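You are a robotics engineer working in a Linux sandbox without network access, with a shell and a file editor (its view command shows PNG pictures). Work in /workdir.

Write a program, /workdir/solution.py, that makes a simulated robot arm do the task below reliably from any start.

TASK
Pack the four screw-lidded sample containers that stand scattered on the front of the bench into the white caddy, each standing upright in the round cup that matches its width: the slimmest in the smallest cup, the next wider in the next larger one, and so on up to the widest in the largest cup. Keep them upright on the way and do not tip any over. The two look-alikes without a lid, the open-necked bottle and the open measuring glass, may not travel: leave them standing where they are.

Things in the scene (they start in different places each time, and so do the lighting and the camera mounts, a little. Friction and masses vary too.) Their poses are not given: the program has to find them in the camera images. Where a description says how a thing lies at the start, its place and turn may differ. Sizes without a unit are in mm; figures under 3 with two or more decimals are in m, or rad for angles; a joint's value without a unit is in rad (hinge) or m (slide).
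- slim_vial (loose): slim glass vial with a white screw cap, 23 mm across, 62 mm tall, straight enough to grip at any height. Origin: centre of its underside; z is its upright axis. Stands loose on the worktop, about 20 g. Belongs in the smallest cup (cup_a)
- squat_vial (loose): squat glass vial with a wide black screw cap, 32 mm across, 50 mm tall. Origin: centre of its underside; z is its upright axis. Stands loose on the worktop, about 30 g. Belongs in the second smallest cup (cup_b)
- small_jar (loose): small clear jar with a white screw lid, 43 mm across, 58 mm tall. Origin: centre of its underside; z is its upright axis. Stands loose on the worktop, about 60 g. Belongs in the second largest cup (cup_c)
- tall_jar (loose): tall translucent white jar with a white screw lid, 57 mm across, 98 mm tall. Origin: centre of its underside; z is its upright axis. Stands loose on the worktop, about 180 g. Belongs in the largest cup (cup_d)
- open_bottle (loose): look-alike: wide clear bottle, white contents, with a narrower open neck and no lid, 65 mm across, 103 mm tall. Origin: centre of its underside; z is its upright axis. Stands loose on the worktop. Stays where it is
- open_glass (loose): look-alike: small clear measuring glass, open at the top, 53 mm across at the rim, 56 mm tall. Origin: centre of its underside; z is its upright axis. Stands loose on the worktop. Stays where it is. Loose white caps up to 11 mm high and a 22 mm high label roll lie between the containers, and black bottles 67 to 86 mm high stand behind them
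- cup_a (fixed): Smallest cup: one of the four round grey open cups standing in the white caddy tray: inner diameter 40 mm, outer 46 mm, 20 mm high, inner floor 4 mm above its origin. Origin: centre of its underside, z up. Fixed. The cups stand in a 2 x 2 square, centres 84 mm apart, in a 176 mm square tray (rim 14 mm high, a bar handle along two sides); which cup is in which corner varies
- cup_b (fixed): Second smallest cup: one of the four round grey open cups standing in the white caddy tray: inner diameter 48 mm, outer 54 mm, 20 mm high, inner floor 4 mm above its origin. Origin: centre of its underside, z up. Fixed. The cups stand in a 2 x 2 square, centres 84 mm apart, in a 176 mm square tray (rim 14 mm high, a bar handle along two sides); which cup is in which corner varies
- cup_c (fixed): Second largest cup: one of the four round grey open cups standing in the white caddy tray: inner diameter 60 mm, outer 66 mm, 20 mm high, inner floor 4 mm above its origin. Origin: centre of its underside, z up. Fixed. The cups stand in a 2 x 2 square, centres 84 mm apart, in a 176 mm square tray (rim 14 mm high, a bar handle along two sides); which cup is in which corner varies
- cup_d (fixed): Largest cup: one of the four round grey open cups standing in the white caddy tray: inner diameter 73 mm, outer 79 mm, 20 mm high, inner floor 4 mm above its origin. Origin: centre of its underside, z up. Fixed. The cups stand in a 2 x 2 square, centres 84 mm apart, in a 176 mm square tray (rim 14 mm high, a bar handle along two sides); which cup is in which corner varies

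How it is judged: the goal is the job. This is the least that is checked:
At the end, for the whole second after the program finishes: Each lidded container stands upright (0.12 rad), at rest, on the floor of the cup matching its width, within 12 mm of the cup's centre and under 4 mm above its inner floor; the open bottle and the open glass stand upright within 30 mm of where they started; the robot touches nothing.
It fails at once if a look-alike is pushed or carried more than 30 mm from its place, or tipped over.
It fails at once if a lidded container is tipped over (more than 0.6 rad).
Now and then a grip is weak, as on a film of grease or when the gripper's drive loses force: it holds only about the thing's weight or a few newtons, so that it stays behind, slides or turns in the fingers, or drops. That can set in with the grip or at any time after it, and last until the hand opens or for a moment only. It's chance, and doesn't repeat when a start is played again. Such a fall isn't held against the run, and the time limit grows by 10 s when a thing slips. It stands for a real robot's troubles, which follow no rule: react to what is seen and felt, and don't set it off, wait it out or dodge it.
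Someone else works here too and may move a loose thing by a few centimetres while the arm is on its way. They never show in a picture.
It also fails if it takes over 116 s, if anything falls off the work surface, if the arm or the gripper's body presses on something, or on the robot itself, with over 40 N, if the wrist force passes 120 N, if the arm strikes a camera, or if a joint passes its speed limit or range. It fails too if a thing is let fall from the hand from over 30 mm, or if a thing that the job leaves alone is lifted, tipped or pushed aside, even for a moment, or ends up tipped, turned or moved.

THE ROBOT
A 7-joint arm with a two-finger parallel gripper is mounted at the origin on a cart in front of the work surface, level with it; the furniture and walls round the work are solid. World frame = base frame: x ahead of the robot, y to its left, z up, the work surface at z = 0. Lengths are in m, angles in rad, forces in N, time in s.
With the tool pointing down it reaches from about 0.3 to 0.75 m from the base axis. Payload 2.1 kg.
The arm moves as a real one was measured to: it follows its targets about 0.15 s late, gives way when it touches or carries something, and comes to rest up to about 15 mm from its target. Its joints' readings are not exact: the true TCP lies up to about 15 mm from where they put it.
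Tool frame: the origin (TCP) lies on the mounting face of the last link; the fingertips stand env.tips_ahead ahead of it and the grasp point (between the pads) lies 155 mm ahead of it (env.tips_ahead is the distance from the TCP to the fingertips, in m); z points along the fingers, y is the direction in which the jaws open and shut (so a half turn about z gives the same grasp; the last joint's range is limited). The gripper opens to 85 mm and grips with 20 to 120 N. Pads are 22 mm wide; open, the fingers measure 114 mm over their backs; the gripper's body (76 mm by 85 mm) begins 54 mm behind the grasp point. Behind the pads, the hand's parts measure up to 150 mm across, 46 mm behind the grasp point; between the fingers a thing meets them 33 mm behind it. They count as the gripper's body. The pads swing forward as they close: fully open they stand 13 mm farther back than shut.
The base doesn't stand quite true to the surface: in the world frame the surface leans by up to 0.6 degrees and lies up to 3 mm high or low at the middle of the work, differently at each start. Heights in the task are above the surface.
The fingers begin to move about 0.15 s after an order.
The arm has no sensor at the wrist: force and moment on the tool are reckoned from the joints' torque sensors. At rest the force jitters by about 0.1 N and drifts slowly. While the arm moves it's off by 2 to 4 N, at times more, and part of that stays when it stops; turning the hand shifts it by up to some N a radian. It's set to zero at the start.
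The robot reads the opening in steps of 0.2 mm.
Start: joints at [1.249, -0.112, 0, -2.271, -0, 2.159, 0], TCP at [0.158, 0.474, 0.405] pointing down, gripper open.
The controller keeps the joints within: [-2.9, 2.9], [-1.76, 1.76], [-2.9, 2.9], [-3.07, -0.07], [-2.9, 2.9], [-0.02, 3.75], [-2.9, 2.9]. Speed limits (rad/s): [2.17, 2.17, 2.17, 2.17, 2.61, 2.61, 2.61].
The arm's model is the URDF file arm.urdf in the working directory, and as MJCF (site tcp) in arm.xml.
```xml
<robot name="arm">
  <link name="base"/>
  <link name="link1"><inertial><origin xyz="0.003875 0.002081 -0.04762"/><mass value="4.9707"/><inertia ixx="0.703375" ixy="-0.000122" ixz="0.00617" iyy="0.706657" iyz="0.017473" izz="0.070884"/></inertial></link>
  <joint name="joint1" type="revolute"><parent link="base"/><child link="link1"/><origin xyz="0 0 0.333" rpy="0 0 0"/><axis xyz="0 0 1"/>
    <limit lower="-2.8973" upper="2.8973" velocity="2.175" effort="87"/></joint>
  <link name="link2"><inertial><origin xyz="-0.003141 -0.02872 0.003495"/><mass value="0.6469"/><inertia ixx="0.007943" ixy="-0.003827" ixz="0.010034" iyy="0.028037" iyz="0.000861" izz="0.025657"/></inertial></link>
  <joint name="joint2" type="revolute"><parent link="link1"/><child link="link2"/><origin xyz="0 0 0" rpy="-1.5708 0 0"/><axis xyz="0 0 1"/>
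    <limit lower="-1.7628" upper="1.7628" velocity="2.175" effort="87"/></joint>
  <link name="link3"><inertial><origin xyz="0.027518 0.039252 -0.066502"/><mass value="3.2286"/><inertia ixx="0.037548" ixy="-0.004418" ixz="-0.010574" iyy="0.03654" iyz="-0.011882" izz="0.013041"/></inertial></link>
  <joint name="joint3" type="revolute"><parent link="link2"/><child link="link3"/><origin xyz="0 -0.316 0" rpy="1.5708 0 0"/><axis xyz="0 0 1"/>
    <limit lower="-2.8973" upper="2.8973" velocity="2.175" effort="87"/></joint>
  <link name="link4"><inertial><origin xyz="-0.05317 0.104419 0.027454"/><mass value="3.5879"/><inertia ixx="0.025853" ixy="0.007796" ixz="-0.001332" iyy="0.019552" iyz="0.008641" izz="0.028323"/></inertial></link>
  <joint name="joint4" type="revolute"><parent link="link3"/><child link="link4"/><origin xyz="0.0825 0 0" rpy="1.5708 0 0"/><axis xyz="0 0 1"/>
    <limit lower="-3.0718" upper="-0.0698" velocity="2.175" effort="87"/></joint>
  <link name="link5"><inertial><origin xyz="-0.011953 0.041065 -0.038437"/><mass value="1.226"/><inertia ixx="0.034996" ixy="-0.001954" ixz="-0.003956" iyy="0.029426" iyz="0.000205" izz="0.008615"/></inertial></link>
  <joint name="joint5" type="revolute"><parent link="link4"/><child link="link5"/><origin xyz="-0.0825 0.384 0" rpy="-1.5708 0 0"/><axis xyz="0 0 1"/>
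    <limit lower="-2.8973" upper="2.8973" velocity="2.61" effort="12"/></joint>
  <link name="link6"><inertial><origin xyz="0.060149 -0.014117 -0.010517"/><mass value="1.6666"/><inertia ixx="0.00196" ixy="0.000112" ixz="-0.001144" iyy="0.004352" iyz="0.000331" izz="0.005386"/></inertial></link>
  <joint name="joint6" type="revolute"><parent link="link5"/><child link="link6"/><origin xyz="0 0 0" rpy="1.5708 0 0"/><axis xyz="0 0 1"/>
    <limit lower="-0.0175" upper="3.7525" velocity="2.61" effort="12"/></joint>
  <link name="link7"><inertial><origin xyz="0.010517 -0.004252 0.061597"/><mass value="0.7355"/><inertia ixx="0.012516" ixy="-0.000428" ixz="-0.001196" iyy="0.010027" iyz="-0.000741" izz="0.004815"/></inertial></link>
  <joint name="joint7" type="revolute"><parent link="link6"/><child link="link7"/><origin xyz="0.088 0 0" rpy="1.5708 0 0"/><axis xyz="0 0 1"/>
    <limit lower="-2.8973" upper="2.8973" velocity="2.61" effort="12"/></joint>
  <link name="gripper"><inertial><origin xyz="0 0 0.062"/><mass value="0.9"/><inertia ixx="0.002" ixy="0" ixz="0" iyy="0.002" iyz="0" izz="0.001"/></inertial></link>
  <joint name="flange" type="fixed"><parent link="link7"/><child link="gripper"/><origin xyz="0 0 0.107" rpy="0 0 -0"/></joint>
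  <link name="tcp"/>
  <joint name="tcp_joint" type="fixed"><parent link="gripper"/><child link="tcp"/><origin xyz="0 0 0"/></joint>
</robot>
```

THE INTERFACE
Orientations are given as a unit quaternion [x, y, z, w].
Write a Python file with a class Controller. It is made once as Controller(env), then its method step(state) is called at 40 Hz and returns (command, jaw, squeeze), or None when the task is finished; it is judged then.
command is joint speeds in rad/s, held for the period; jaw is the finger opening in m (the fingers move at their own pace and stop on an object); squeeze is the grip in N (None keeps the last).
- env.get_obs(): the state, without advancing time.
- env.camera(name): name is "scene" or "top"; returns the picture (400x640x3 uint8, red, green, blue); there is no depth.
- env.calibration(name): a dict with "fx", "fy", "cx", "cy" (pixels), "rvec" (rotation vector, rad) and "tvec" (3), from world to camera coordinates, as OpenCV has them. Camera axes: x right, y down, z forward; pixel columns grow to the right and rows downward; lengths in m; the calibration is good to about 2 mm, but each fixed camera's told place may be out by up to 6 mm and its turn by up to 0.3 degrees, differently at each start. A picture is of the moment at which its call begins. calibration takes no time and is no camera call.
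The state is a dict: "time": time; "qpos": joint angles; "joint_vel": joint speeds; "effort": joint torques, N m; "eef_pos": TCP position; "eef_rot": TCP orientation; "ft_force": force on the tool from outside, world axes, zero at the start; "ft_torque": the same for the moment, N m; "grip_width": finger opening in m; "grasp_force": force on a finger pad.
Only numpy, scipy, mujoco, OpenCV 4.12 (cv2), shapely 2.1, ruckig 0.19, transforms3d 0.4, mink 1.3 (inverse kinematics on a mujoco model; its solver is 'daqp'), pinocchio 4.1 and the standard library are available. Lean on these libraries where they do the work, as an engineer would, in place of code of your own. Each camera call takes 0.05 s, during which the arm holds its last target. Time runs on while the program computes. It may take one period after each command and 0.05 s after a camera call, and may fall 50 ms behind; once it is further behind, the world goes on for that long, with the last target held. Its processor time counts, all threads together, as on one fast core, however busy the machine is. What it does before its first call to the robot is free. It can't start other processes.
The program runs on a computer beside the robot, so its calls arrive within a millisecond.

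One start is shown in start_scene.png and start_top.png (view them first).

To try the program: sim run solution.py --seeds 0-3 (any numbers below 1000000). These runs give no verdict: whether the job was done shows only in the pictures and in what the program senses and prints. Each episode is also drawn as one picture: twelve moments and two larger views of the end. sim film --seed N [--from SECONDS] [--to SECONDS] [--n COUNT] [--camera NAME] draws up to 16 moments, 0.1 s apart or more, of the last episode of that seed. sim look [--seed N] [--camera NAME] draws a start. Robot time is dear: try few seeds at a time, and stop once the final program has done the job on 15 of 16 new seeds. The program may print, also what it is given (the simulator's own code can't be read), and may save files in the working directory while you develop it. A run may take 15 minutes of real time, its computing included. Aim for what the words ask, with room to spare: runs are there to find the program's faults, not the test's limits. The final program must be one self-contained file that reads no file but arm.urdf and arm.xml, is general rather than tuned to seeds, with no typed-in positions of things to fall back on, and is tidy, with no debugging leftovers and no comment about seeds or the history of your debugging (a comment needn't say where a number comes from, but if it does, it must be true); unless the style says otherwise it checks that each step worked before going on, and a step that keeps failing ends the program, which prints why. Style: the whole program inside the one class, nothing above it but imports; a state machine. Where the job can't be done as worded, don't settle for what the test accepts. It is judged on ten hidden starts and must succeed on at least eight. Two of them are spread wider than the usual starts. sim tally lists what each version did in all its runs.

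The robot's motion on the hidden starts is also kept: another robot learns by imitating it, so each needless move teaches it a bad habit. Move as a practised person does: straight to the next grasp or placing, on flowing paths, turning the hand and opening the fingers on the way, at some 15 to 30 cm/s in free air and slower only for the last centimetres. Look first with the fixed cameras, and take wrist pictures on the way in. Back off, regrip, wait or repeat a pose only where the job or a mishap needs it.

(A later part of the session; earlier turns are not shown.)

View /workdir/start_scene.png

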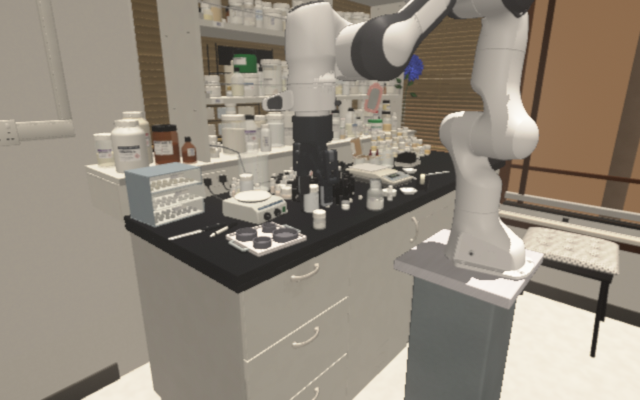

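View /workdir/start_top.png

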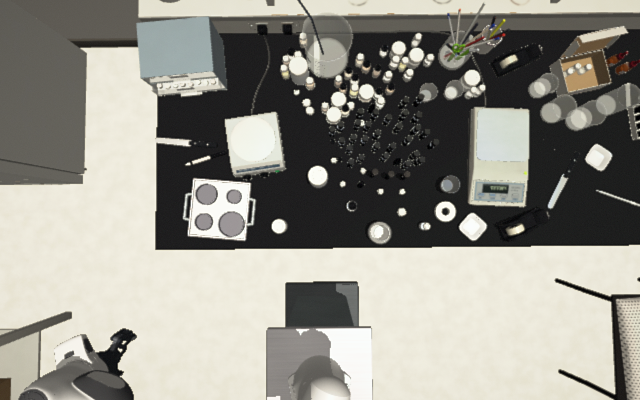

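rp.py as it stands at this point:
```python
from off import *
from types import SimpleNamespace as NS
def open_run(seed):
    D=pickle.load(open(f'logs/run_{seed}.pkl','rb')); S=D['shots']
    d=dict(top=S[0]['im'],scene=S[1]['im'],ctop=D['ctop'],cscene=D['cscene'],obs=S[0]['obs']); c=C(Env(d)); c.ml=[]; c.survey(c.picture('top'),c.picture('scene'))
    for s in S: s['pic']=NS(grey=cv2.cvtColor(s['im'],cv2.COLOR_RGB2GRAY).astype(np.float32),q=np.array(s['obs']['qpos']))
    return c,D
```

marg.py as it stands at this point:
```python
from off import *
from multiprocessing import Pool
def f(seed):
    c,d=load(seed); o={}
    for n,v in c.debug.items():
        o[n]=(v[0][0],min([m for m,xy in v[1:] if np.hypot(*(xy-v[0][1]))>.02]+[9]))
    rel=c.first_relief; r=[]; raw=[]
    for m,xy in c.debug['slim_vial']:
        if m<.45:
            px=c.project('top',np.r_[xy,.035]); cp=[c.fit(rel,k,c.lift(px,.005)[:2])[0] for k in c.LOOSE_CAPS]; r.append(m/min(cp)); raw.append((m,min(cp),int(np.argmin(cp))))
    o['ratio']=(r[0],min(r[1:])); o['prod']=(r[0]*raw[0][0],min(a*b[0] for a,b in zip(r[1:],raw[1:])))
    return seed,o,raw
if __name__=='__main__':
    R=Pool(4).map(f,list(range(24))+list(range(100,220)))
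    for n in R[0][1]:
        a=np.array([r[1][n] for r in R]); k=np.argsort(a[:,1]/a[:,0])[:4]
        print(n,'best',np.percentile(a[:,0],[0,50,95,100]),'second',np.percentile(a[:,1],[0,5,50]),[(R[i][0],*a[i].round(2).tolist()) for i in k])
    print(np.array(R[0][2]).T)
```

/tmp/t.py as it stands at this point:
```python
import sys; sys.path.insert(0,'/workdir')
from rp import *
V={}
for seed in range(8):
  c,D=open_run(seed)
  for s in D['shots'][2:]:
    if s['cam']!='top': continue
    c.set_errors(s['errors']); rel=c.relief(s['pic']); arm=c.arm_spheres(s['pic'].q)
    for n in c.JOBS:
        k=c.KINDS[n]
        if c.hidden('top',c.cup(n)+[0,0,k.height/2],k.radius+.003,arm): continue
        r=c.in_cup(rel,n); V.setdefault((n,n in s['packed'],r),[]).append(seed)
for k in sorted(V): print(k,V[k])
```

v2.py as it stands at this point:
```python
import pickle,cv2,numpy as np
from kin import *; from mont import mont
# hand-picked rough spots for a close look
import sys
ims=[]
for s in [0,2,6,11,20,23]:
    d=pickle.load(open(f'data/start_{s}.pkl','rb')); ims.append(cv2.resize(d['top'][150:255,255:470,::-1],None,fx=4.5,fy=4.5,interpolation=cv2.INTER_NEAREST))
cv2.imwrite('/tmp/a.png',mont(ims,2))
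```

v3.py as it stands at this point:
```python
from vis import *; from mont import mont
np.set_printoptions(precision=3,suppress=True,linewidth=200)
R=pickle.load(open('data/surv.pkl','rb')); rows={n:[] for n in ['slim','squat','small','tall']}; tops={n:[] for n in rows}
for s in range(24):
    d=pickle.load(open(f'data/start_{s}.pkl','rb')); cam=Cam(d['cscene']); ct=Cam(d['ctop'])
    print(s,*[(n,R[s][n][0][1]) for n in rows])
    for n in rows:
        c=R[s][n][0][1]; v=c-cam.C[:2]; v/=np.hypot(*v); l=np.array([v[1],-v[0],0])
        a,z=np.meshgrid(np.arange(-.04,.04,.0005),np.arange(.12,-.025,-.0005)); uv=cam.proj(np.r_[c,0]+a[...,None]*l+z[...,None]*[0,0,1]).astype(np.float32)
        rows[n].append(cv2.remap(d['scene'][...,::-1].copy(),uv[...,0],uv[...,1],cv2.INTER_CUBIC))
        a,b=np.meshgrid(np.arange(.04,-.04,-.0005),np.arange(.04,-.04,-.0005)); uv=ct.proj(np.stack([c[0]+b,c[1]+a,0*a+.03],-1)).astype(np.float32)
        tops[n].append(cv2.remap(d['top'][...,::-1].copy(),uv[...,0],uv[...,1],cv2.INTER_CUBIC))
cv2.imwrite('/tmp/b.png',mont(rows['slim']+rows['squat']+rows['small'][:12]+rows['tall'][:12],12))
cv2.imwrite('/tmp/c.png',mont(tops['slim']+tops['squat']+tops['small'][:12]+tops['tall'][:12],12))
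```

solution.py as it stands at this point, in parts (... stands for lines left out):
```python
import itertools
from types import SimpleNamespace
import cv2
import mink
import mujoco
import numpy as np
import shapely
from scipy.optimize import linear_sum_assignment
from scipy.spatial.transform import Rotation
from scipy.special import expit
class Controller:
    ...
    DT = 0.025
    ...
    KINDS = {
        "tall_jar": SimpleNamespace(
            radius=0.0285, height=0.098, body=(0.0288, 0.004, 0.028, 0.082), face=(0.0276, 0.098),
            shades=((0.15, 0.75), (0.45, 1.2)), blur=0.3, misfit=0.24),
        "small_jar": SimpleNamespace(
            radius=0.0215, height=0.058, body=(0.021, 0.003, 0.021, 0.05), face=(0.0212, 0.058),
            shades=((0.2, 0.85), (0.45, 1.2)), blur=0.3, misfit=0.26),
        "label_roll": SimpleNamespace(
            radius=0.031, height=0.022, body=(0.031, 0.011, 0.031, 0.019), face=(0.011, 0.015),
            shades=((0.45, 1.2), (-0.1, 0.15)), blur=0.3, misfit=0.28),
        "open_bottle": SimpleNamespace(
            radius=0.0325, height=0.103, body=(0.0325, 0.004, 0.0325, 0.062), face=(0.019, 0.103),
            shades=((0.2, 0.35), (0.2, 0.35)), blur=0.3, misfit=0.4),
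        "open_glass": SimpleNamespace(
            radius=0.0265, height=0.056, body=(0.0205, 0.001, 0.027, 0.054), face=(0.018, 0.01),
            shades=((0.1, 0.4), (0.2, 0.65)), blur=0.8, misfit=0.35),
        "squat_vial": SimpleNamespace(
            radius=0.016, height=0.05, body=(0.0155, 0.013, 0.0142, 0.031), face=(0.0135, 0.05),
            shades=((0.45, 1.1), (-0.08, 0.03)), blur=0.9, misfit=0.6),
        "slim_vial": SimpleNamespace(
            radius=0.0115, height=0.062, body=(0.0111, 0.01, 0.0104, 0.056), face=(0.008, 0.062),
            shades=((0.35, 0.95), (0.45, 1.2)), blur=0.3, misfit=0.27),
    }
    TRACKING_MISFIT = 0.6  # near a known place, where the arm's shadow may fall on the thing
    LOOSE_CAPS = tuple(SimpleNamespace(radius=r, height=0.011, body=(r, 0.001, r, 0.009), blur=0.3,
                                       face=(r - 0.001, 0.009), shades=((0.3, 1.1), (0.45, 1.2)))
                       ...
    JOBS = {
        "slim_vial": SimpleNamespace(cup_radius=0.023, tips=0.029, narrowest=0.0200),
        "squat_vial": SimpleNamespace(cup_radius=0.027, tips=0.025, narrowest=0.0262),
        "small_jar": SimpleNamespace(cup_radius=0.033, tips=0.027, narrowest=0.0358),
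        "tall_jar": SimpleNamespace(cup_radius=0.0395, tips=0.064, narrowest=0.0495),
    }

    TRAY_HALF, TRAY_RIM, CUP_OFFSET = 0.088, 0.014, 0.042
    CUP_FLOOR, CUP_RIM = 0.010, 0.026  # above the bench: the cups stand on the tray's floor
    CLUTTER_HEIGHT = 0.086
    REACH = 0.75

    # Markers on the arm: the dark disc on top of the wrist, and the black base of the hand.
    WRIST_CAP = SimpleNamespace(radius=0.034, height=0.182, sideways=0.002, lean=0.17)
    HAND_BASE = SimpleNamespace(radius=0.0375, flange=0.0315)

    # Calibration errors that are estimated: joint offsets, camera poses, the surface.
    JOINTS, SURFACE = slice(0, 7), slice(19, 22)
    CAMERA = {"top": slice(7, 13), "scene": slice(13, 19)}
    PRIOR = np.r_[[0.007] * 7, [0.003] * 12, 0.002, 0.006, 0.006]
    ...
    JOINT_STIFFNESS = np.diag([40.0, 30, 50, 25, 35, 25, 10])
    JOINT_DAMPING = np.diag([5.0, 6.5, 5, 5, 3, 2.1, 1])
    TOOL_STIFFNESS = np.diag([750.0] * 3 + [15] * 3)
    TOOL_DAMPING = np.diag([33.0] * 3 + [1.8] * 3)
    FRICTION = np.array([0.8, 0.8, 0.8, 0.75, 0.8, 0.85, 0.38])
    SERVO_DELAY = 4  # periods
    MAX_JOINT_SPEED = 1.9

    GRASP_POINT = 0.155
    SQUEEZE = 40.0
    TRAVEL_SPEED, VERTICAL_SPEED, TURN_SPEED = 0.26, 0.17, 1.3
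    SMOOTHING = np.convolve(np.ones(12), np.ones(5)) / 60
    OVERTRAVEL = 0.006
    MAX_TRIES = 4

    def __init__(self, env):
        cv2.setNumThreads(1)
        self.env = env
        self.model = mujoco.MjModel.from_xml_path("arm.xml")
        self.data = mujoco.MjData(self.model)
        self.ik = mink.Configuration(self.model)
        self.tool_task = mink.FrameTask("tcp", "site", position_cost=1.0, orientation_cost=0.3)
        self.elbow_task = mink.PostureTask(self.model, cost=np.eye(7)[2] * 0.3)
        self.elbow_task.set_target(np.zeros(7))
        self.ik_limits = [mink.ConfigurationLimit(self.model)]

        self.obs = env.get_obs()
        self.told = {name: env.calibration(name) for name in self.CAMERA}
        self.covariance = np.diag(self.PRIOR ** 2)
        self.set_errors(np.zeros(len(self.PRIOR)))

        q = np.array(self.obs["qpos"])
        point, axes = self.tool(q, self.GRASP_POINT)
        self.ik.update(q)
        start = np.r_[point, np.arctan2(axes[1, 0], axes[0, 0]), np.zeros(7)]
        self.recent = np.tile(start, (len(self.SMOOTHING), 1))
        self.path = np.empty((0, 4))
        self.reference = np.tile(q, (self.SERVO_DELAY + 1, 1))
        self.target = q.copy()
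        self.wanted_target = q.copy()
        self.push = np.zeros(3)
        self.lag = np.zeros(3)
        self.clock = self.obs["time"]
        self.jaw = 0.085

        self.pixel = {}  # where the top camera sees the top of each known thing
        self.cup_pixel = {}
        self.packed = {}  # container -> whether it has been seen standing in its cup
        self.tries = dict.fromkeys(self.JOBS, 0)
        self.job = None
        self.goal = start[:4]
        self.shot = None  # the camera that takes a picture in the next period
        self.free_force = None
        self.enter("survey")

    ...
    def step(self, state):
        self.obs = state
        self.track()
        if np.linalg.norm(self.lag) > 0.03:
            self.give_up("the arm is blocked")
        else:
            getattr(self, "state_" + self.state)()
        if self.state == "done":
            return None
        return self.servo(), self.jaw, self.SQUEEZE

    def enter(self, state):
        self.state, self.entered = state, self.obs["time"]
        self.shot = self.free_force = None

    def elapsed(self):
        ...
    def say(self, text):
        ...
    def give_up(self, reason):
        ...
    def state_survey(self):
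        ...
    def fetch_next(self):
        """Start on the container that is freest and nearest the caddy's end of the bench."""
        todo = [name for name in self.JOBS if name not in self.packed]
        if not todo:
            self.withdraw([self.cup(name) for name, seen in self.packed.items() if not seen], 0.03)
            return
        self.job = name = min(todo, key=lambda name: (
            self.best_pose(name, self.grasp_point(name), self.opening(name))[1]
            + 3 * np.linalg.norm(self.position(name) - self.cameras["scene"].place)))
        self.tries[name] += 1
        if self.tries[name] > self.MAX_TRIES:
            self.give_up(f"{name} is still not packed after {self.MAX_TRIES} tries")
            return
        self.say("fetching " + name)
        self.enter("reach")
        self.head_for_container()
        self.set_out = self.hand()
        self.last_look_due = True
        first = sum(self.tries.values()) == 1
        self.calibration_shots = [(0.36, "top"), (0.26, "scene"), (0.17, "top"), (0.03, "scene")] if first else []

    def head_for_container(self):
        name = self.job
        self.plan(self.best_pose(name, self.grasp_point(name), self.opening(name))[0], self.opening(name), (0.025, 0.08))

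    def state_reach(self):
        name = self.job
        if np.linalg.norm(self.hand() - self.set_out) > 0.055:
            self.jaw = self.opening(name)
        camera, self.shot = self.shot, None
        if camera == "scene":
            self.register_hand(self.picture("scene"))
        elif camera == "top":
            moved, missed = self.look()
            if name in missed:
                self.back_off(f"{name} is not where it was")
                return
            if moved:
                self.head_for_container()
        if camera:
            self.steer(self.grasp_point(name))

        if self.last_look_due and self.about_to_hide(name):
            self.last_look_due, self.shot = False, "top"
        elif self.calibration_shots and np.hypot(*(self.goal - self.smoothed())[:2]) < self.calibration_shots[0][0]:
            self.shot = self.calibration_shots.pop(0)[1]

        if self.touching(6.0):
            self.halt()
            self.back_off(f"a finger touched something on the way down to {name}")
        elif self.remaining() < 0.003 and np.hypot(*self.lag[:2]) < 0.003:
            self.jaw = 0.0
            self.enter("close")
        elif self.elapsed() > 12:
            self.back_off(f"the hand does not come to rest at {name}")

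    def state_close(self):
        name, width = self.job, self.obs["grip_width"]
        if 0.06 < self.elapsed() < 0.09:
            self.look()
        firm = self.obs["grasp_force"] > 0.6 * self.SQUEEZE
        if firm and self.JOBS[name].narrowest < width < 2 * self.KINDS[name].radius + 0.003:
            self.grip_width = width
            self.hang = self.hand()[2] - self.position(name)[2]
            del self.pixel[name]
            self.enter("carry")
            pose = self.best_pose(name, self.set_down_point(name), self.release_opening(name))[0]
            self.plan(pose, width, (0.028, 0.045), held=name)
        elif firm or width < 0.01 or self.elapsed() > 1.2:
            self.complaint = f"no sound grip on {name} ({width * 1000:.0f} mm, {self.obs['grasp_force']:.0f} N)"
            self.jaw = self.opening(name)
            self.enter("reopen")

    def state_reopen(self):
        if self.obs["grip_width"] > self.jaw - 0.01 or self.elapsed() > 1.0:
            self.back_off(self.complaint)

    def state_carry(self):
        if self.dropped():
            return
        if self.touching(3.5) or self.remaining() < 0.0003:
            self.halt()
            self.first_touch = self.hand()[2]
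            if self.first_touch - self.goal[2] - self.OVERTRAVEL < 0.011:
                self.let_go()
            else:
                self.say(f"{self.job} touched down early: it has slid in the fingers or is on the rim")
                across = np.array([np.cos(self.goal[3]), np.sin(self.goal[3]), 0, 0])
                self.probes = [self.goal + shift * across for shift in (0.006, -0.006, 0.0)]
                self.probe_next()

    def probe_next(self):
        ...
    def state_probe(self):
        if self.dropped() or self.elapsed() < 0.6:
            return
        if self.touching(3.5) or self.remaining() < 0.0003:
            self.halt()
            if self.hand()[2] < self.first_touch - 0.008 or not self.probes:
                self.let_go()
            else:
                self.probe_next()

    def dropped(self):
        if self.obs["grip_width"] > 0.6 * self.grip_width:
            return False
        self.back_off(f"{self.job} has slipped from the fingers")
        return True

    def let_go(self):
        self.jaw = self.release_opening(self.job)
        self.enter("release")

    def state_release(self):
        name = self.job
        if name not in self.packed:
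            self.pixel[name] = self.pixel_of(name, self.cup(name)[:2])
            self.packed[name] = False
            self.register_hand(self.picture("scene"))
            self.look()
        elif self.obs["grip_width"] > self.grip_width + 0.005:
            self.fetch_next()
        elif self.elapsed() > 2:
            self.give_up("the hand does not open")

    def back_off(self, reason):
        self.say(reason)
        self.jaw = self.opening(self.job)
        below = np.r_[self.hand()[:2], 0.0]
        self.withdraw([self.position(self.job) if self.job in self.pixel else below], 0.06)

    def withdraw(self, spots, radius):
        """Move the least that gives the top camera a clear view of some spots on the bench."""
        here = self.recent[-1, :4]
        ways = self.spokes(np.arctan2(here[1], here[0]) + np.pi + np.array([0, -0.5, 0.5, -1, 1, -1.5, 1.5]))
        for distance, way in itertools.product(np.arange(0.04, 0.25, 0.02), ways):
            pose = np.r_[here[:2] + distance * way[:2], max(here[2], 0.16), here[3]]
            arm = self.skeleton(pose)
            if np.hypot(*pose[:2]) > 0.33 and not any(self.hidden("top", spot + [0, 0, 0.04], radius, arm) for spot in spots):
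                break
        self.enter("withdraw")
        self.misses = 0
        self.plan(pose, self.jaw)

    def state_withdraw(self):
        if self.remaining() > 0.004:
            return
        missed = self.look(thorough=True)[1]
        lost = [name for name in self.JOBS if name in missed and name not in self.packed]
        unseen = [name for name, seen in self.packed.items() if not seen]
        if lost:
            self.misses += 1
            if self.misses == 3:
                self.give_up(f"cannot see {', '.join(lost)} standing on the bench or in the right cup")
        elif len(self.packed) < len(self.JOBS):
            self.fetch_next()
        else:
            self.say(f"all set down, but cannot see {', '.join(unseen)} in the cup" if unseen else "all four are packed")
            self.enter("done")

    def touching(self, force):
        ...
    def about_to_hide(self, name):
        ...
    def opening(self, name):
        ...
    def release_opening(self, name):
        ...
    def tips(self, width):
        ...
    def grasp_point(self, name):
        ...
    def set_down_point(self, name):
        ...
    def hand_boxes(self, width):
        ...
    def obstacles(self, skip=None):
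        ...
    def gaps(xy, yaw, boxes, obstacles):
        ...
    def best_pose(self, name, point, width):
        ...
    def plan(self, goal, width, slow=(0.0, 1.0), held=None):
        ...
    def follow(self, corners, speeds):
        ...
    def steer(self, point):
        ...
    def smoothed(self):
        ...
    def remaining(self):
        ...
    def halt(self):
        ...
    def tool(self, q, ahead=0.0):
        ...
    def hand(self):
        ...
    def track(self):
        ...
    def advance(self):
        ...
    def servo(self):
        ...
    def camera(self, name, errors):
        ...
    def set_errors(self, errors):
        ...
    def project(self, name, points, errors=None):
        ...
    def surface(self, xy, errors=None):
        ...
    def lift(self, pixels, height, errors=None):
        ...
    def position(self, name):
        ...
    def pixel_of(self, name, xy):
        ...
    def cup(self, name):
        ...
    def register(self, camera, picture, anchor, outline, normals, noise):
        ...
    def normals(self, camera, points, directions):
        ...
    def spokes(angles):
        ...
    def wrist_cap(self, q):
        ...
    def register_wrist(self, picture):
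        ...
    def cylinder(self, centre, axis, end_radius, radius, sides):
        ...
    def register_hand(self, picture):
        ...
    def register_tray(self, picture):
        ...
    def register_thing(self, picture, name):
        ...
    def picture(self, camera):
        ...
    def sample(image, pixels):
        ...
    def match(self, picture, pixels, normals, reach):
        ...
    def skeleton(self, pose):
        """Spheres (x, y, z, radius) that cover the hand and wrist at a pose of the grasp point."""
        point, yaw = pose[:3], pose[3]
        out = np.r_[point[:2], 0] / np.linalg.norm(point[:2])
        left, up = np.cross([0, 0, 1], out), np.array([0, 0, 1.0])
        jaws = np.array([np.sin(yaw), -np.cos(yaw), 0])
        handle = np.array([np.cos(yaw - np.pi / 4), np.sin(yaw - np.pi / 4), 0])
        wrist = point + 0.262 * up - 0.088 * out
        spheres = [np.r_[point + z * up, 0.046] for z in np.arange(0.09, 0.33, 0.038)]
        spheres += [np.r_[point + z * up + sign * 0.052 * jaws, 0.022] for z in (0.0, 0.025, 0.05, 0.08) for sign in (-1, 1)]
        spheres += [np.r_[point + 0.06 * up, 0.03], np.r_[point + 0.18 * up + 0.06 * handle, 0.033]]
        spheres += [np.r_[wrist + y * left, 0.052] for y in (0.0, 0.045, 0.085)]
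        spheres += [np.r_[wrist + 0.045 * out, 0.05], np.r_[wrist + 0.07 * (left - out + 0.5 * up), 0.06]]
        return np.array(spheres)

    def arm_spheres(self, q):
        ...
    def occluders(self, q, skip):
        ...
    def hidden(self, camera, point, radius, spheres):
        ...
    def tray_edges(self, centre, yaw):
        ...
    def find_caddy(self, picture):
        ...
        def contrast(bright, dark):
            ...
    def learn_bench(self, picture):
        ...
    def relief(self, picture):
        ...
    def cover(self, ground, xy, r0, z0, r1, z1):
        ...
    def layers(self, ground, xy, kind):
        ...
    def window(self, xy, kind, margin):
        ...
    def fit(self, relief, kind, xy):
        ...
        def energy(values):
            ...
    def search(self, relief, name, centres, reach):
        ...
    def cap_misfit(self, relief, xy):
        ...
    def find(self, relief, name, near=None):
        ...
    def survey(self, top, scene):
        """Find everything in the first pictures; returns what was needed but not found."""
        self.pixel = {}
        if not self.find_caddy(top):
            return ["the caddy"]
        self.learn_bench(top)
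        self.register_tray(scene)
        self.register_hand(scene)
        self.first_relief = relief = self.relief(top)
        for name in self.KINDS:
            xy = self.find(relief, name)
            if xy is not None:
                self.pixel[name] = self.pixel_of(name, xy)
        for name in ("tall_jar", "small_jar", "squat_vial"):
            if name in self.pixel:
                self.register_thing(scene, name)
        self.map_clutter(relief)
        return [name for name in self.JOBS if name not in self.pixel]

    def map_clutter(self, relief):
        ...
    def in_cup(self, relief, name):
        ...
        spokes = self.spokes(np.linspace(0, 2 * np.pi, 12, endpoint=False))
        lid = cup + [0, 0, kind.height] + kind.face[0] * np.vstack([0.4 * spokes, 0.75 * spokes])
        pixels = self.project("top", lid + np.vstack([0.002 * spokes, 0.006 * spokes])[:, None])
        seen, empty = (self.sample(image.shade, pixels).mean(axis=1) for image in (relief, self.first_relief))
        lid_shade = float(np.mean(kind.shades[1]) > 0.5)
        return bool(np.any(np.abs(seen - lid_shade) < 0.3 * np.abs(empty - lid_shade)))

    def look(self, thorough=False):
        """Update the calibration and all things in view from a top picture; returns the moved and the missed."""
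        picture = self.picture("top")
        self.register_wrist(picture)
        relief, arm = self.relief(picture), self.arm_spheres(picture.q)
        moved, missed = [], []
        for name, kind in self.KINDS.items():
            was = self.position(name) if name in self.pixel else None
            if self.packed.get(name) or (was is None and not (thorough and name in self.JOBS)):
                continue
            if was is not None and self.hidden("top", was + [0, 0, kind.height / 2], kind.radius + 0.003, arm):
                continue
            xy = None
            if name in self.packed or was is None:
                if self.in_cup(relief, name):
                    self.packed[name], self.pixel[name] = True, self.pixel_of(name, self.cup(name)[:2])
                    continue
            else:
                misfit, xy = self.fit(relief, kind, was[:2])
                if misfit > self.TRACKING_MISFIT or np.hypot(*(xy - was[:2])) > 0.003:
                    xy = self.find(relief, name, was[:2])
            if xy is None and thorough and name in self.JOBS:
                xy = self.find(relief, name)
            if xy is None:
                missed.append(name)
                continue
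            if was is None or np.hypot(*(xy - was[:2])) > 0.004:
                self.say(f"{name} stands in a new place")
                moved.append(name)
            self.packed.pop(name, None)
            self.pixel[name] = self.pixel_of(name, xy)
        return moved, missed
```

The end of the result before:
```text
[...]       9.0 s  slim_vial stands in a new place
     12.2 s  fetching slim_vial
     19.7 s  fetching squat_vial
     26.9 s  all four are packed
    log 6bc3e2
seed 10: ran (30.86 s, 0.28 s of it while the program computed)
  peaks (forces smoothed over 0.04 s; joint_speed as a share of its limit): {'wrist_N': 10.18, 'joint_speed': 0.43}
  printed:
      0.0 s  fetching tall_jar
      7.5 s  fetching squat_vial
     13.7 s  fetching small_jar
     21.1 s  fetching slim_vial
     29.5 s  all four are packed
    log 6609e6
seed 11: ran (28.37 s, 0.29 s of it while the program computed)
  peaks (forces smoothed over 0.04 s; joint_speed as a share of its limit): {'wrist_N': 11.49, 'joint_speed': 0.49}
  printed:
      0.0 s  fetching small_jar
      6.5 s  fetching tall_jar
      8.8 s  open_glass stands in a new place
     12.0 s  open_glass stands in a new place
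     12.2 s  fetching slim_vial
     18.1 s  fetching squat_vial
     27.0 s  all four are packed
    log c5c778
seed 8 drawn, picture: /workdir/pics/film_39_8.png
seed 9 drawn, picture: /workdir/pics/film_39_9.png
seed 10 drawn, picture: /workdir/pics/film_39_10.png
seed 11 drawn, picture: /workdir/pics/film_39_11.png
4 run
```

```bash
cd /workdir; cat > ups.py <<'E'
from rp import *
for a in sys.argv[1:]:
    seed,name,t=a.split(':'); c,D=open_run(int(seed)); l=min(D['log'],key=lambda l:abs(l['obs']['time']-float(t))); d=(l['hand']-c.position(name))*1000
    print(a,l['state'],l['job'],d,'horiz',round(np.hypot(*d[:2])),'3d',round(np.linalg.norm(d)),'tcp3d',round(np.linalg.norm(d+[0,0,155])))
E
python ups.py 2:slim_vial:2.2 3:slim_vial:1.9 8:slim_vial:2.4 9:slim_vial:8.6
cat > end.py <<'E'
from rp import *
ims=[]
for seed in map(int,sys.argv[1:]):
    c,D=open_run(seed); s=[s for s in D['shots'] if s['cam']=='top'][-1]; L=D['log']; o=(c.tray_pixel-[45,50]).astype(int)
    im=cv2.resize(s['im'][o[1]:o[1]+100,o[0]:o[0]+100,::-1],None,fx=4,fy=4,interpolation=cv2.INTER_CUBIC); cv2.putText(im,str(seed),(5,20),0,.7,(0,255,0),2); ims.append(im)
    td=[(L[i]['job'][:5],round((L[i]['hand'][2]-L[i]['goal'][2]-.006)*1000,1)) for i in range(1,len(L)) if L[i]['state'] in('release','probe') and L[i-1]['state']=='carry']
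    print(seed,[(a,float(b)) for a,b in td],'maxcpu',sorted(round(l['cpu']*1000) for l in L)[-4:],'maxlag',round(max(np.linalg.norm(l['lag']) for l in L)*1000))
cv2.imwrite('/tmp/a.png',mont(ims,4))
E
python end.py 2 8 9 10 11; python - <<'E'
import sys; sys.path.insert(0,'/workdir')
from rp import *
c,D=open_run(11); S=[s for s in D['shots'] if s['cam']=='top' and 6<s['obs']['time']<12.5]
cv2.imwrite('/tmp/b.png',mont([cv2.resize(s['im'][170:270,270:420,::-1],None,fx=3,fy=3) for s in S],4))
E
```

View /tmp/a.png

View /tmp/b.png

```text
2:slim_vial:2.2 reach slim_vial [-86.21 113.43 135.65] horiz 142 3d 197 tcp3d 324
3:slim_vial:1.9 reach small_jar [-200.39  186.98  151.82] horiz 274 3d 313 tcp3d 411
8:slim_vial:2.4 reach tall_jar [-36.51  87.61 161.43] horiz 95 3d 187 tcp3d 330
9:slim_vial:8.6 reach tall_jar [ 35.39 168.27 121.56] horiz 172 3d 211 tcp3d 326
2 [('slim_', 0.8), ('squat', 0.4), ('tall_', 0.4), ('small', 0.9)] maxcpu [20, 21, 26, 295] maxlag 6
8 [('tall_', 0.6), ('slim_', 0.1), ('small', 0.6), ('squat', -0.0)] maxcpu [19, 22, 28, 297] maxlag 7
9 [('small', 0.2), ('tall_', -0.9), ('slim_', -2.0), ('squat', -0.3)] maxcpu [21, 21, 22, 307] maxlag 7
10 [('tall_', 0.7), ('squat', -0.2), ('small', 0.2), ('slim_', -0.2)] maxcpu [21, 21, 22, 310] maxlag 7
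11 [('small', 0.8), ('tall_', -1.0), ('slim_', 0.1), ('squat', -0.3)] maxcpu [23, 23, 25, 322] maxlag 7
```

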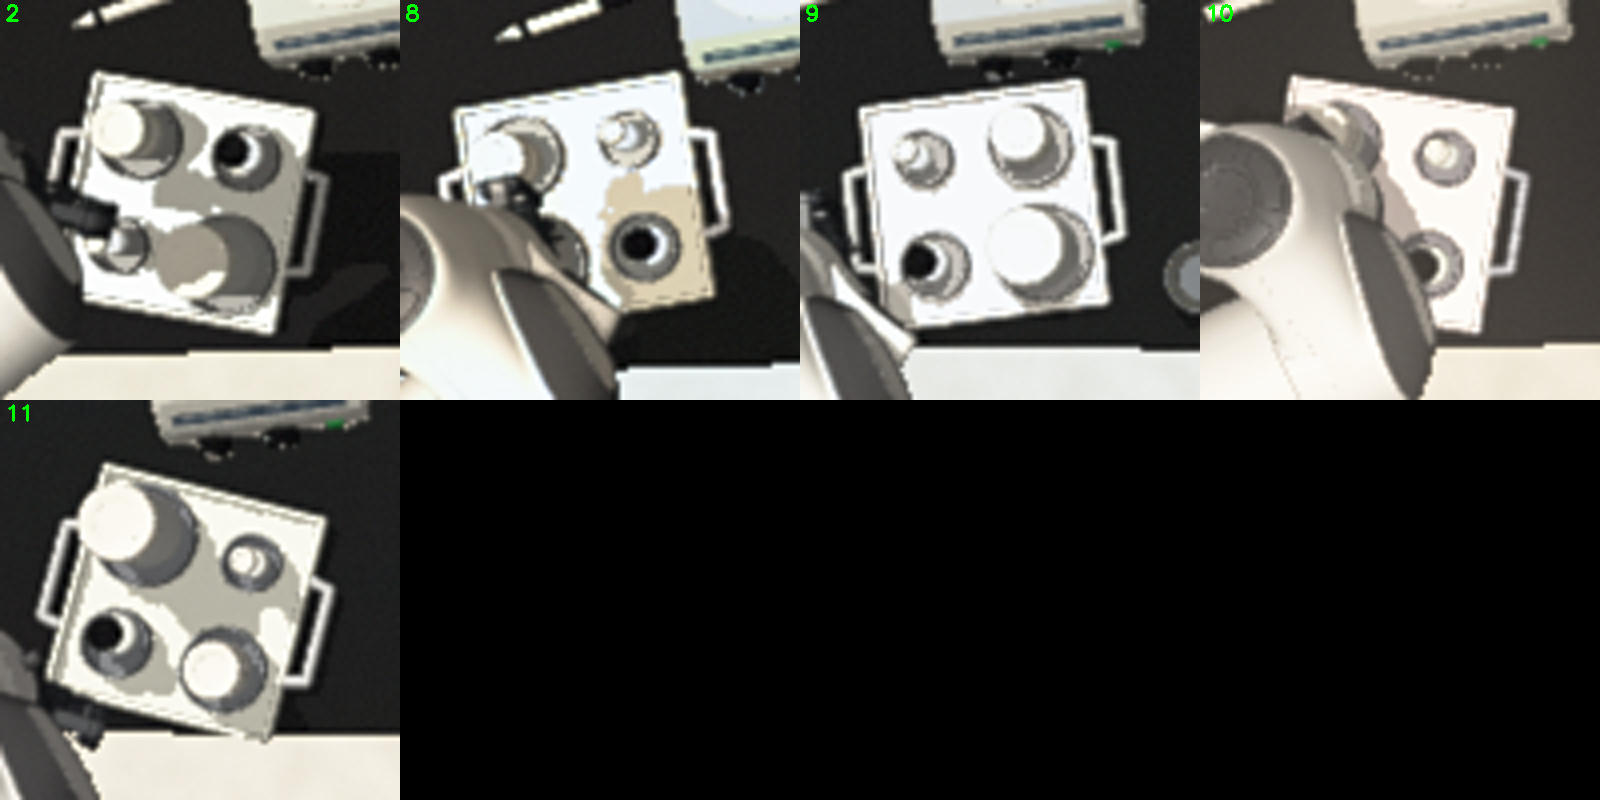

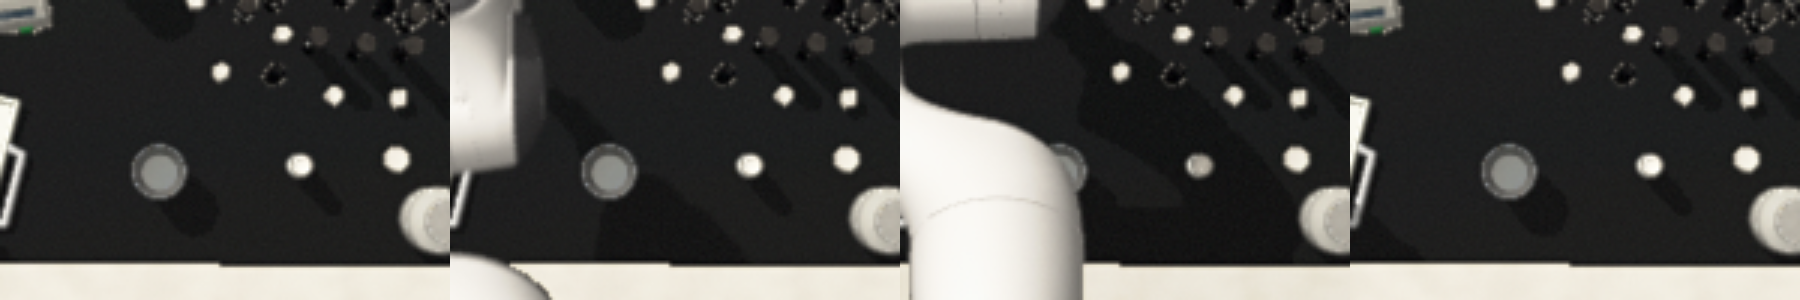

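```bash
cd /workdir; python - <<'E'
s=open('solution.py').read()
def between(a,b,new):
    global s
    i=s.index(a); j=s.index(b,i); s=s[:i]+new+s[j:]
def rep(a,b):
    global s
    assert a in s,a
    s=s.replace(a,b)
rep("REACH = 0.75","REACH = 0.78")
rep("""        spheres += [np.r_[wrist + 0.045 * out, 0.05], np.r_[wrist + 0.07 * (left - out + 0.5 * up), 0.06]]
        return np.array(spheres)
""","""        spheres += [np.r_[wrist + 0.045 * out, 0.05]]
        shoulder = 0.333 * up
        span = np.linalg.norm(wrist - shoulder)
        along, line = (span ** 2 + 0.327 ** 2 - 0.393 ** 2) / (2 * span), (wrist - shoulder) / span
        elbow = shoulder + along * line + np.sqrt(max(0.327 ** 2 - along ** 2, 0)) * np.cross(line, left)
        spheres += [np.r_[wrist + s * (elbow - wrist) + max(0.09 - 0.13 * s, 0) * left, 0.05 + 0.04 * s]
                    for s in np.linspace(0.1, 1, 9)]
        return np.array(spheres)
""")
rep("cover the hand and wrist at","cover the hand, wrist and forearm at")
rep("    SQUEEZE = 40.0\n","    SQUEEZE, HARD_SQUEEZE = 40.0, 80.0\n")
rep("return self.servo(), self.jaw, self.SQUEEZE","return self.servo(), self.jaw, self.squeeze")
rep("        self.jaw = 0.085\n","        self.jaw, self.squeeze = 0.085, self.SQUEEZE\n")
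rep("""        self.free_force = None
        self.enter("survey")""","""        self.side_view = None  # the last scene picture, unless something has moved since
        self.free_force = None
        self.enter("survey")""")
rep("""        self.job = name = min(""","""        self.job = name = min(""")
between("        self.tries[name] += 1","    def head_for_container",'''        if self.out_of_tries():
            return
        self.say("fetching " + name)
        self.enter("reach")
        self.head_for_container()
        self.set_out = self.hand()
        self.last_look_due = True
        self.shots = [(0.066, "scene")]  # (distance from the goal, camera)
        if sum(self.tries.values()) == 1:
            self.shots[:0] = [(0.38, "top"), (0.28, "scene")]

    def out_of_tries(self):
        self.tries[self.job] += 1
        if self.tries[self.job] > self.MAX_TRIES:
            self.give_up(f"{self.job} is still not packed after {self.MAX_TRIES} tries")
        return self.state == "done"

''')
between("        camera, self.shot = self.shot, None\n        if camera == \"scene\"","    def state_carry",'''        camera, self.shot = self.shot, None
        if camera == "scene" and self.look_from_side(name) and not self.last_look_due:
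            self.back_off(f"{name} has shifted under the hand")
            return
        if camera == "top":
            moved, missed = self.look_from_top()
            if name in missed:
                self.back_off(f"{name} is not where it was")
                return
            if moved:
                self.head_for_container()
        if camera:
            self.steer(self.grasp_point(name))

        if self.last_look_due and self.about_to_hide(name):
            self.last_look_due, self.shot = False, "top"
        elif self.shots and np.linalg.norm((self.goal - self.smoothed())[:3]) < self.shots[0][0]:
            self.shot = self.shots.pop(0)[1]

        if self.touching(6.0):
            self.halt()
            self.back_off(f"a finger touched something on the way down to {name}")
        elif self.remaining() < 0.003 and np.hypot(*self.lag[:2]) < 0.003:
            self.close_hand()
        elif self.elapsed() > 12:
            self.back_off(f"the hand does not come to rest at {name}")

    def close_hand(self):
        self.enter("close")
        self.jaw, self.squeeze, self.shot = 0.0, self.SQUEEZE, "top"

    def state_close(self):
        name, width = self.job, self.obs["grip_width"]
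        if self.shot:
            self.shot = None
            self.look_from_top()
        firm = self.obs["grasp_force"] > 0.6 * self.SQUEEZE
        self.centred = self.JOBS[name].narrowest < width < 2 * self.KINDS[name].radius + 0.003
        if firm and self.centred:
            self.grip_width = width
            self.hang = self.hand()[2] - self.position(name)[2]
            del self.pixel[name]
            self.enter("carry")
            pose = self.best_pose(name, self.set_down_point(name), self.release_opening(name))[0]
            self.plan(pose, width, (0.028, 0.045), held=name)
        elif firm or width < 0.01 or self.elapsed() > 1.0:
            self.say(f"no sound grip on {name}: {width * 1000:.0f} mm, {self.obs['grasp_force']:.0f} N")
            self.jaw = self.opening(name)
            self.enter("reopen")

    def state_reopen(self):
        """After a grip that was only weak, close again on the spot; after any other, look again."""
        if self.obs["grip_width"] < self.jaw - 0.008 and self.elapsed() < 1.0:
            return
        if not self.centred:
            self.back_off(f"looking for {self.job} again")
        elif not self.out_of_tries():
            self.close_hand()

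''')
rep("self.dropped()","self.lost_hold()")
between("    def dropped(self","    def let_go",'''    def lost_hold(self):
        """Squeeze harder if the grip weakens, and back off if the hand is empty."""
        if self.obs["grip_width"] < 0.6 * self.grip_width:
            self.back_off(f"{self.job} has slipped from the fingers")
            return True
        if self.obs["grasp_force"] < 0.4 * self.SQUEEZE:
            self.squeeze = self.HARD_SQUEEZE
        return False

''')
rep("""            self.register_hand(self.picture("scene"))
            self.look()
""","""            self.look_from_top()
            self.look_from_side()
""")
rep("""        below = np.r_[self.hand()[:2], 0.0]
        self.withdraw([self.position(self.job) if self.job in self.pixel else below], 0.06)""","""        self.spot = self.position(self.job) if self.job in self.pixel else np.r_[self.hand()[:2], 0.0]
        self.withdraw([self.spot], 0.06)""")
rep("""        self.enter("withdraw")
        self.misses = 0
""","""        self.enter("withdraw")
""")
between("        missed = self.look(thorough=True)","        elif len(self.packed) < len",'''        self.look_from_side()
        missed = self.look_from_top(thorough=True)[1]
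        lost = [name for name in self.JOBS if name in missed and name not in self.packed]
        unseen = [name for name, seen in self.packed.items() if not seen]
        if lost and self.spot is not None:
            self.withdraw([self.spot], 0.13)
            self.spot = None
        elif lost:
            self.give_up(f"cannot see {', '.join(lost)} standing on the bench or in the right cup")
''')
rep("        self.goal = start[:4]\n","        self.goal = start[:4]\n        self.spot = None  # where a container went missing\n")
rep("    def look(self, thorough=False):","    def look_from_top(self, thorough=False):")
between("            if was is not None and self.hidden(","            if xy is None and thorough",'''            middle = (self.cup(name) if was is None else was) + [0, 0, kind.height / 2]
            in_view = not self.hidden("top", middle, kind.radius + 0.003, arm)
            if was is not None and not in_view:
                continue
            xy = None
            if name in self.packed or was is None:
                if in_view and self.in_cup(relief, name):
                    self.packed[name], self.pixel[name] = True, self.pixel_of(name, self.cup(name)[:2])
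                    continue
            else:
                misfit, xy = self.fit(relief, kind, was[:2])
                if misfit > self.TRACKING_MISFIT or np.hypot(*(xy - was[:2])) > 0.003:
                    xy = self.find(relief, name, was[:2])
''')
rep("""                moved.append(name)
""","""                moved.append(name)
                self.side_view = None
""")
rep("""        self.register_hand(scene)
""","""        self.register_hand(scene)
        self.side_view = scene
""")
s+='''
    def look_from_side(self, name=None):
        """Update the calibration from a scene picture; returns whether a thing has shifted since the last one."""
        before, picture = self.side_view, self.picture("scene")
        self.side_view = picture
        self.register_hand(picture)
        if name is None or before is None:
            return False
        radius, foot = self.KINDS[name].radius, self.position(name) + [0, 0, 0.008]
        if any(self.hidden("scene", foot, radius + 0.005, self.arm_spheres(view.q)) for view in (before, picture)):
            return False
        scale = self.cameras["scene"].focal[0] / np.linalg.norm(foot - self.cameras["scene"].place)
        centre, reach = tuple(self.project("scene", foot)), 12
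        size = np.int32(scale * np.array([2 * radius + 0.016, radius + 0.036]))
        likeness = cv2.matchTemplate(cv2.getRectSubPix(picture.grey, tuple(size + 2 * reach), centre),
                                     cv2.getRectSubPix(before.grey, tuple(size), centre), cv2.TM_CCOEFF_NORMED)
        return likeness.max() > max(likeness[reach, reach] + 0.1, 0.6)
'''
open('solution.py','w').write(s)
E
python marg.py | head -9
cat > /tmp/t.py <<'E'
import sys; sys.path.insert(0,'/workdir')
from rp import *
import solution
mt=cv2.matchTemplate; last=[None]
def spy(*a): r=mt(*a); last[0]=r; return r
out=[]
for seed in (0,1,3,4,5,6,7):
  c,D=open_run(seed); prev=D['shots'][1]; cv2.matchTemplate=spy
  for s in D['shots'][2:]:
    if s['cam']!='scene': continue
    if s['state']=='reach':
        c.set_errors(s['errors']); c.pixel=s['pixel']; c.side_view=prev['pic']; c.picture=lambda n:s['pic']; last[0]=None; r=c.look_from_side(s['job'])
        out.append((seed,s['job'][:5],bool(r),None if last[0] is None else (round(float(last[0][12,12]),2),round(float(last[0].max()),2))))
    prev=s
  cv2.matchTemplate=mt
print(out)
ims=[]
for seed in (11,8,10,7):
  c,D=open_run(seed)
  for s in [s for s in D['shots'][2:] if s['cam']=='top'][3:9:2]:
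    im=s['im'][90:340,130:520,::-1].copy(); im=cv2.resize(im,None,fx=1.5,fy=1.5)
    for sp in c.arm_spheres(s['pic'].q): cv2.circle(im,tuple(((c.project('top',sp[:3])-[130,90])*1.5).astype(int)),int(sp[3]*436/(1.35-sp[2])*1.5),(0,200,0))
    ims.append(im)
cv2.imwrite('/tmp/a.png',mont(ims,3))
E
python /tmp/t.py
```

View /tmp/a.png

```text
tall_jar best [0.04 0.05 0.08 0.12] second [0.15 0.19 0.24] [(151, 0.12, 0.21), (154, 0.09, 0.2), (106, 0.11, 0.25), (199, 0.1, 0.24)]
small_jar best [0.04 0.06 0.09 0.15] second [0.23 0.25 0.29] [(184, 0.15, 0.29), (151, 0.11, 0.25), (122, 0.1, 0.24), (20, 0.11, 0.27)]
label_roll best [0.06 0.09 0.12 0.14] second [0.32 0.34 0.4 ] [(171, 0.14, 0.32), (193, 0.12, 0.36), (160, 0.12, 0.37), (214, 0.13, 0.41)]
open_bottle best [0.06 0.1  0.14 0.16] second [0.26 0.29 0.34] [(106, 0.15, 0.3), (156, 0.15, 0.31), (123, 0.16, 0.33), (2, 0.14, 0.3)]
open_glass best [0.05 0.09 0.13 0.2 ] second [0.4  0.44 0.52] [(151, 0.2, 0.48), (20, 0.16, 0.45), (154, 0.17, 0.53), (140, 0.14, 0.48)]
squat_vial best [0.04 0.12 0.32 0.48] second [0.47 0.5  0.53] [(140, 0.48, 0.53), (207, 0.46, 0.52), (106, 0.38, 0.51), (20, 0.34, 0.52)]
slim_vial best [0.06 0.12 0.16 0.18] second [0.19 0.21 0.25] [(143, 0.18, 0.23), (216, 0.16, 0.22), (111, 0.15, 0.22), (151, 0.17, 0.25)]
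ratio best [0.24 0.61 1.1  1.31] second [0.83 0.9  1.04] [(207, 1.29, 0.95), (205, 1.16, 0.88), (111, 1.16, 0.91), (121, 1.31, 1.06)]
prod best [0.02 0.07 0.12 0.18] second [0.27 0.3  0.4 ] [(111, 0.18, 0.31), (151, 0.16, 0.28), (207, 0.15, 0.33), (121, 0.15, 0.38)]
[(0, 'squat', False, (1.0, 1.0)), (0, 'squat', False, (1.0, 1.0)), (0, 'slim_', False, (1.0, 1.0)), (0, 'tall_', False, (0.99, 0.99)), (0, 'small', False, (0.99, 0.99)), (1, 'slim_', False, None), (1, 'slim_', False, (0.99, 0.99)), (1, 'tall_', False, (1.0, 1.0)), (1, 'small', False, (1.0, 1.0)), (1, 'squat', False, (1.0, 1.0)), (3, 'small', False, (1.0, 1.0)), (3, 'small', False, (1.0, 1.0)), (3, 'slim_', False, (0.99, 0.99)), (3, 'squat', False, (1.0, 1.0)), (3, 'tall_', False, (1.0, 1.0)), (4, 'tall_', False, None), (4, 'tall_', False, (1.0, 1.0)), (4, 'small', False, (1.0, 1.0)), (4, 'squat', False, (1.0, 1.0)), (4, 'slim_', False, (1.0, 1.0)), (5, 'tall_', False, (1.0, 1.0)), (5, 'tall_', False, (1.0, 1.0)), (5, 'small', False, (1.0, 1.0)), (5, 'squat', False, (1.0, 1.0)), (5, 'slim_', False, (1.0, 1.0)), (6, 'squat', False, None), (6, 'squat', False, (0.86, 0.89)), (6, 'slim_', False, (1.0, 1.0)), (6, 'small', False, (1.0, 1.0)), (6, 'tall_', False, (1.0, 1.0)), (7, 'tall_', False, (1.0, 1.0)), (7, 'tall_', False, (1.0, 1.0)), (7, 'small', False, (1.0, 1.0)), (7, 'slim_', False, (1.0, 1.0)), (7, 'squat', False, (1.0, 1.0))]
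```

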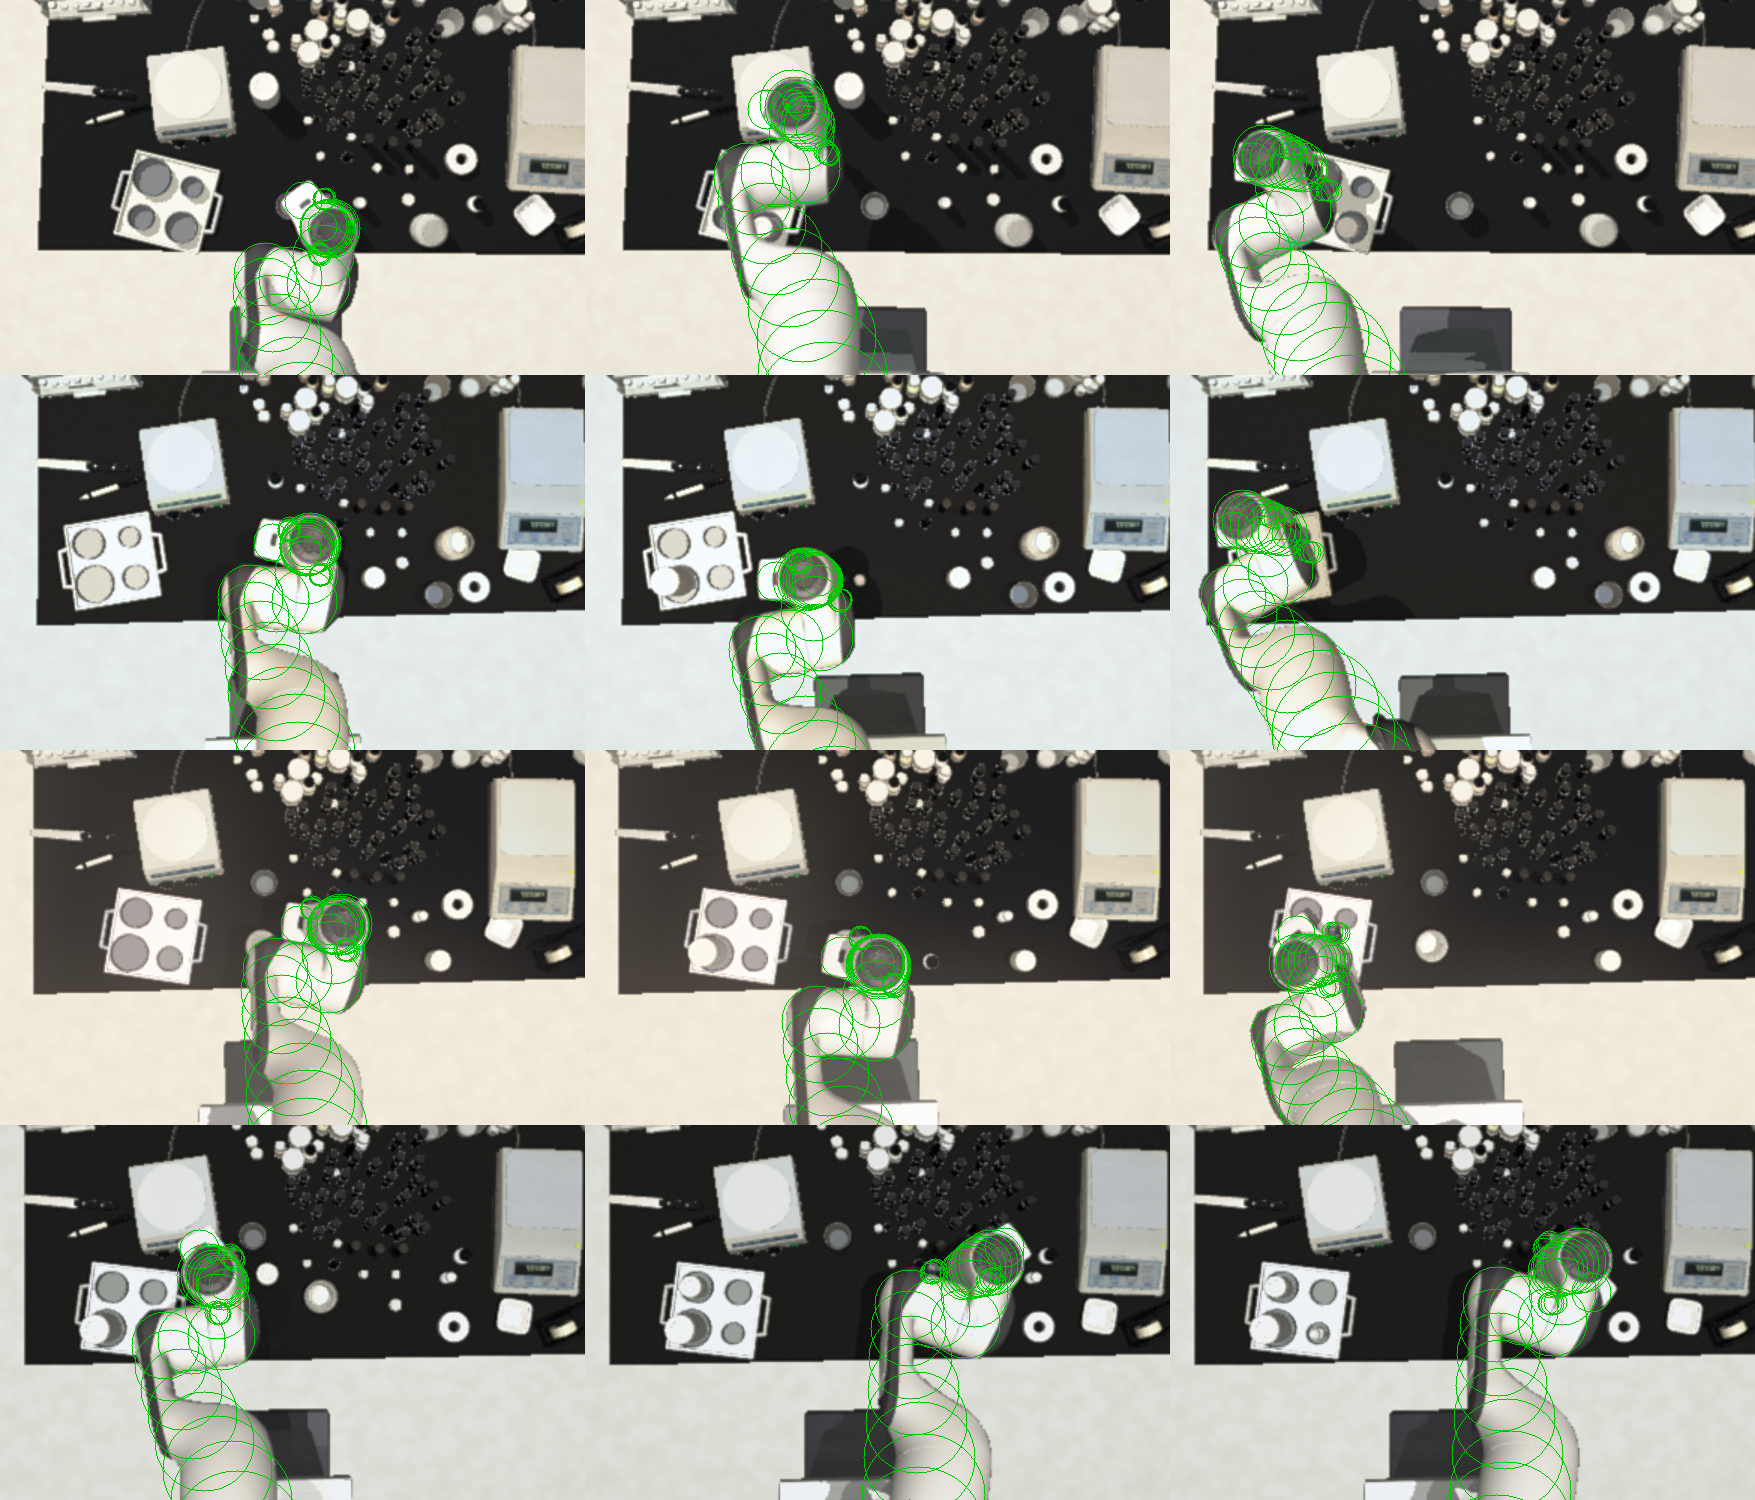

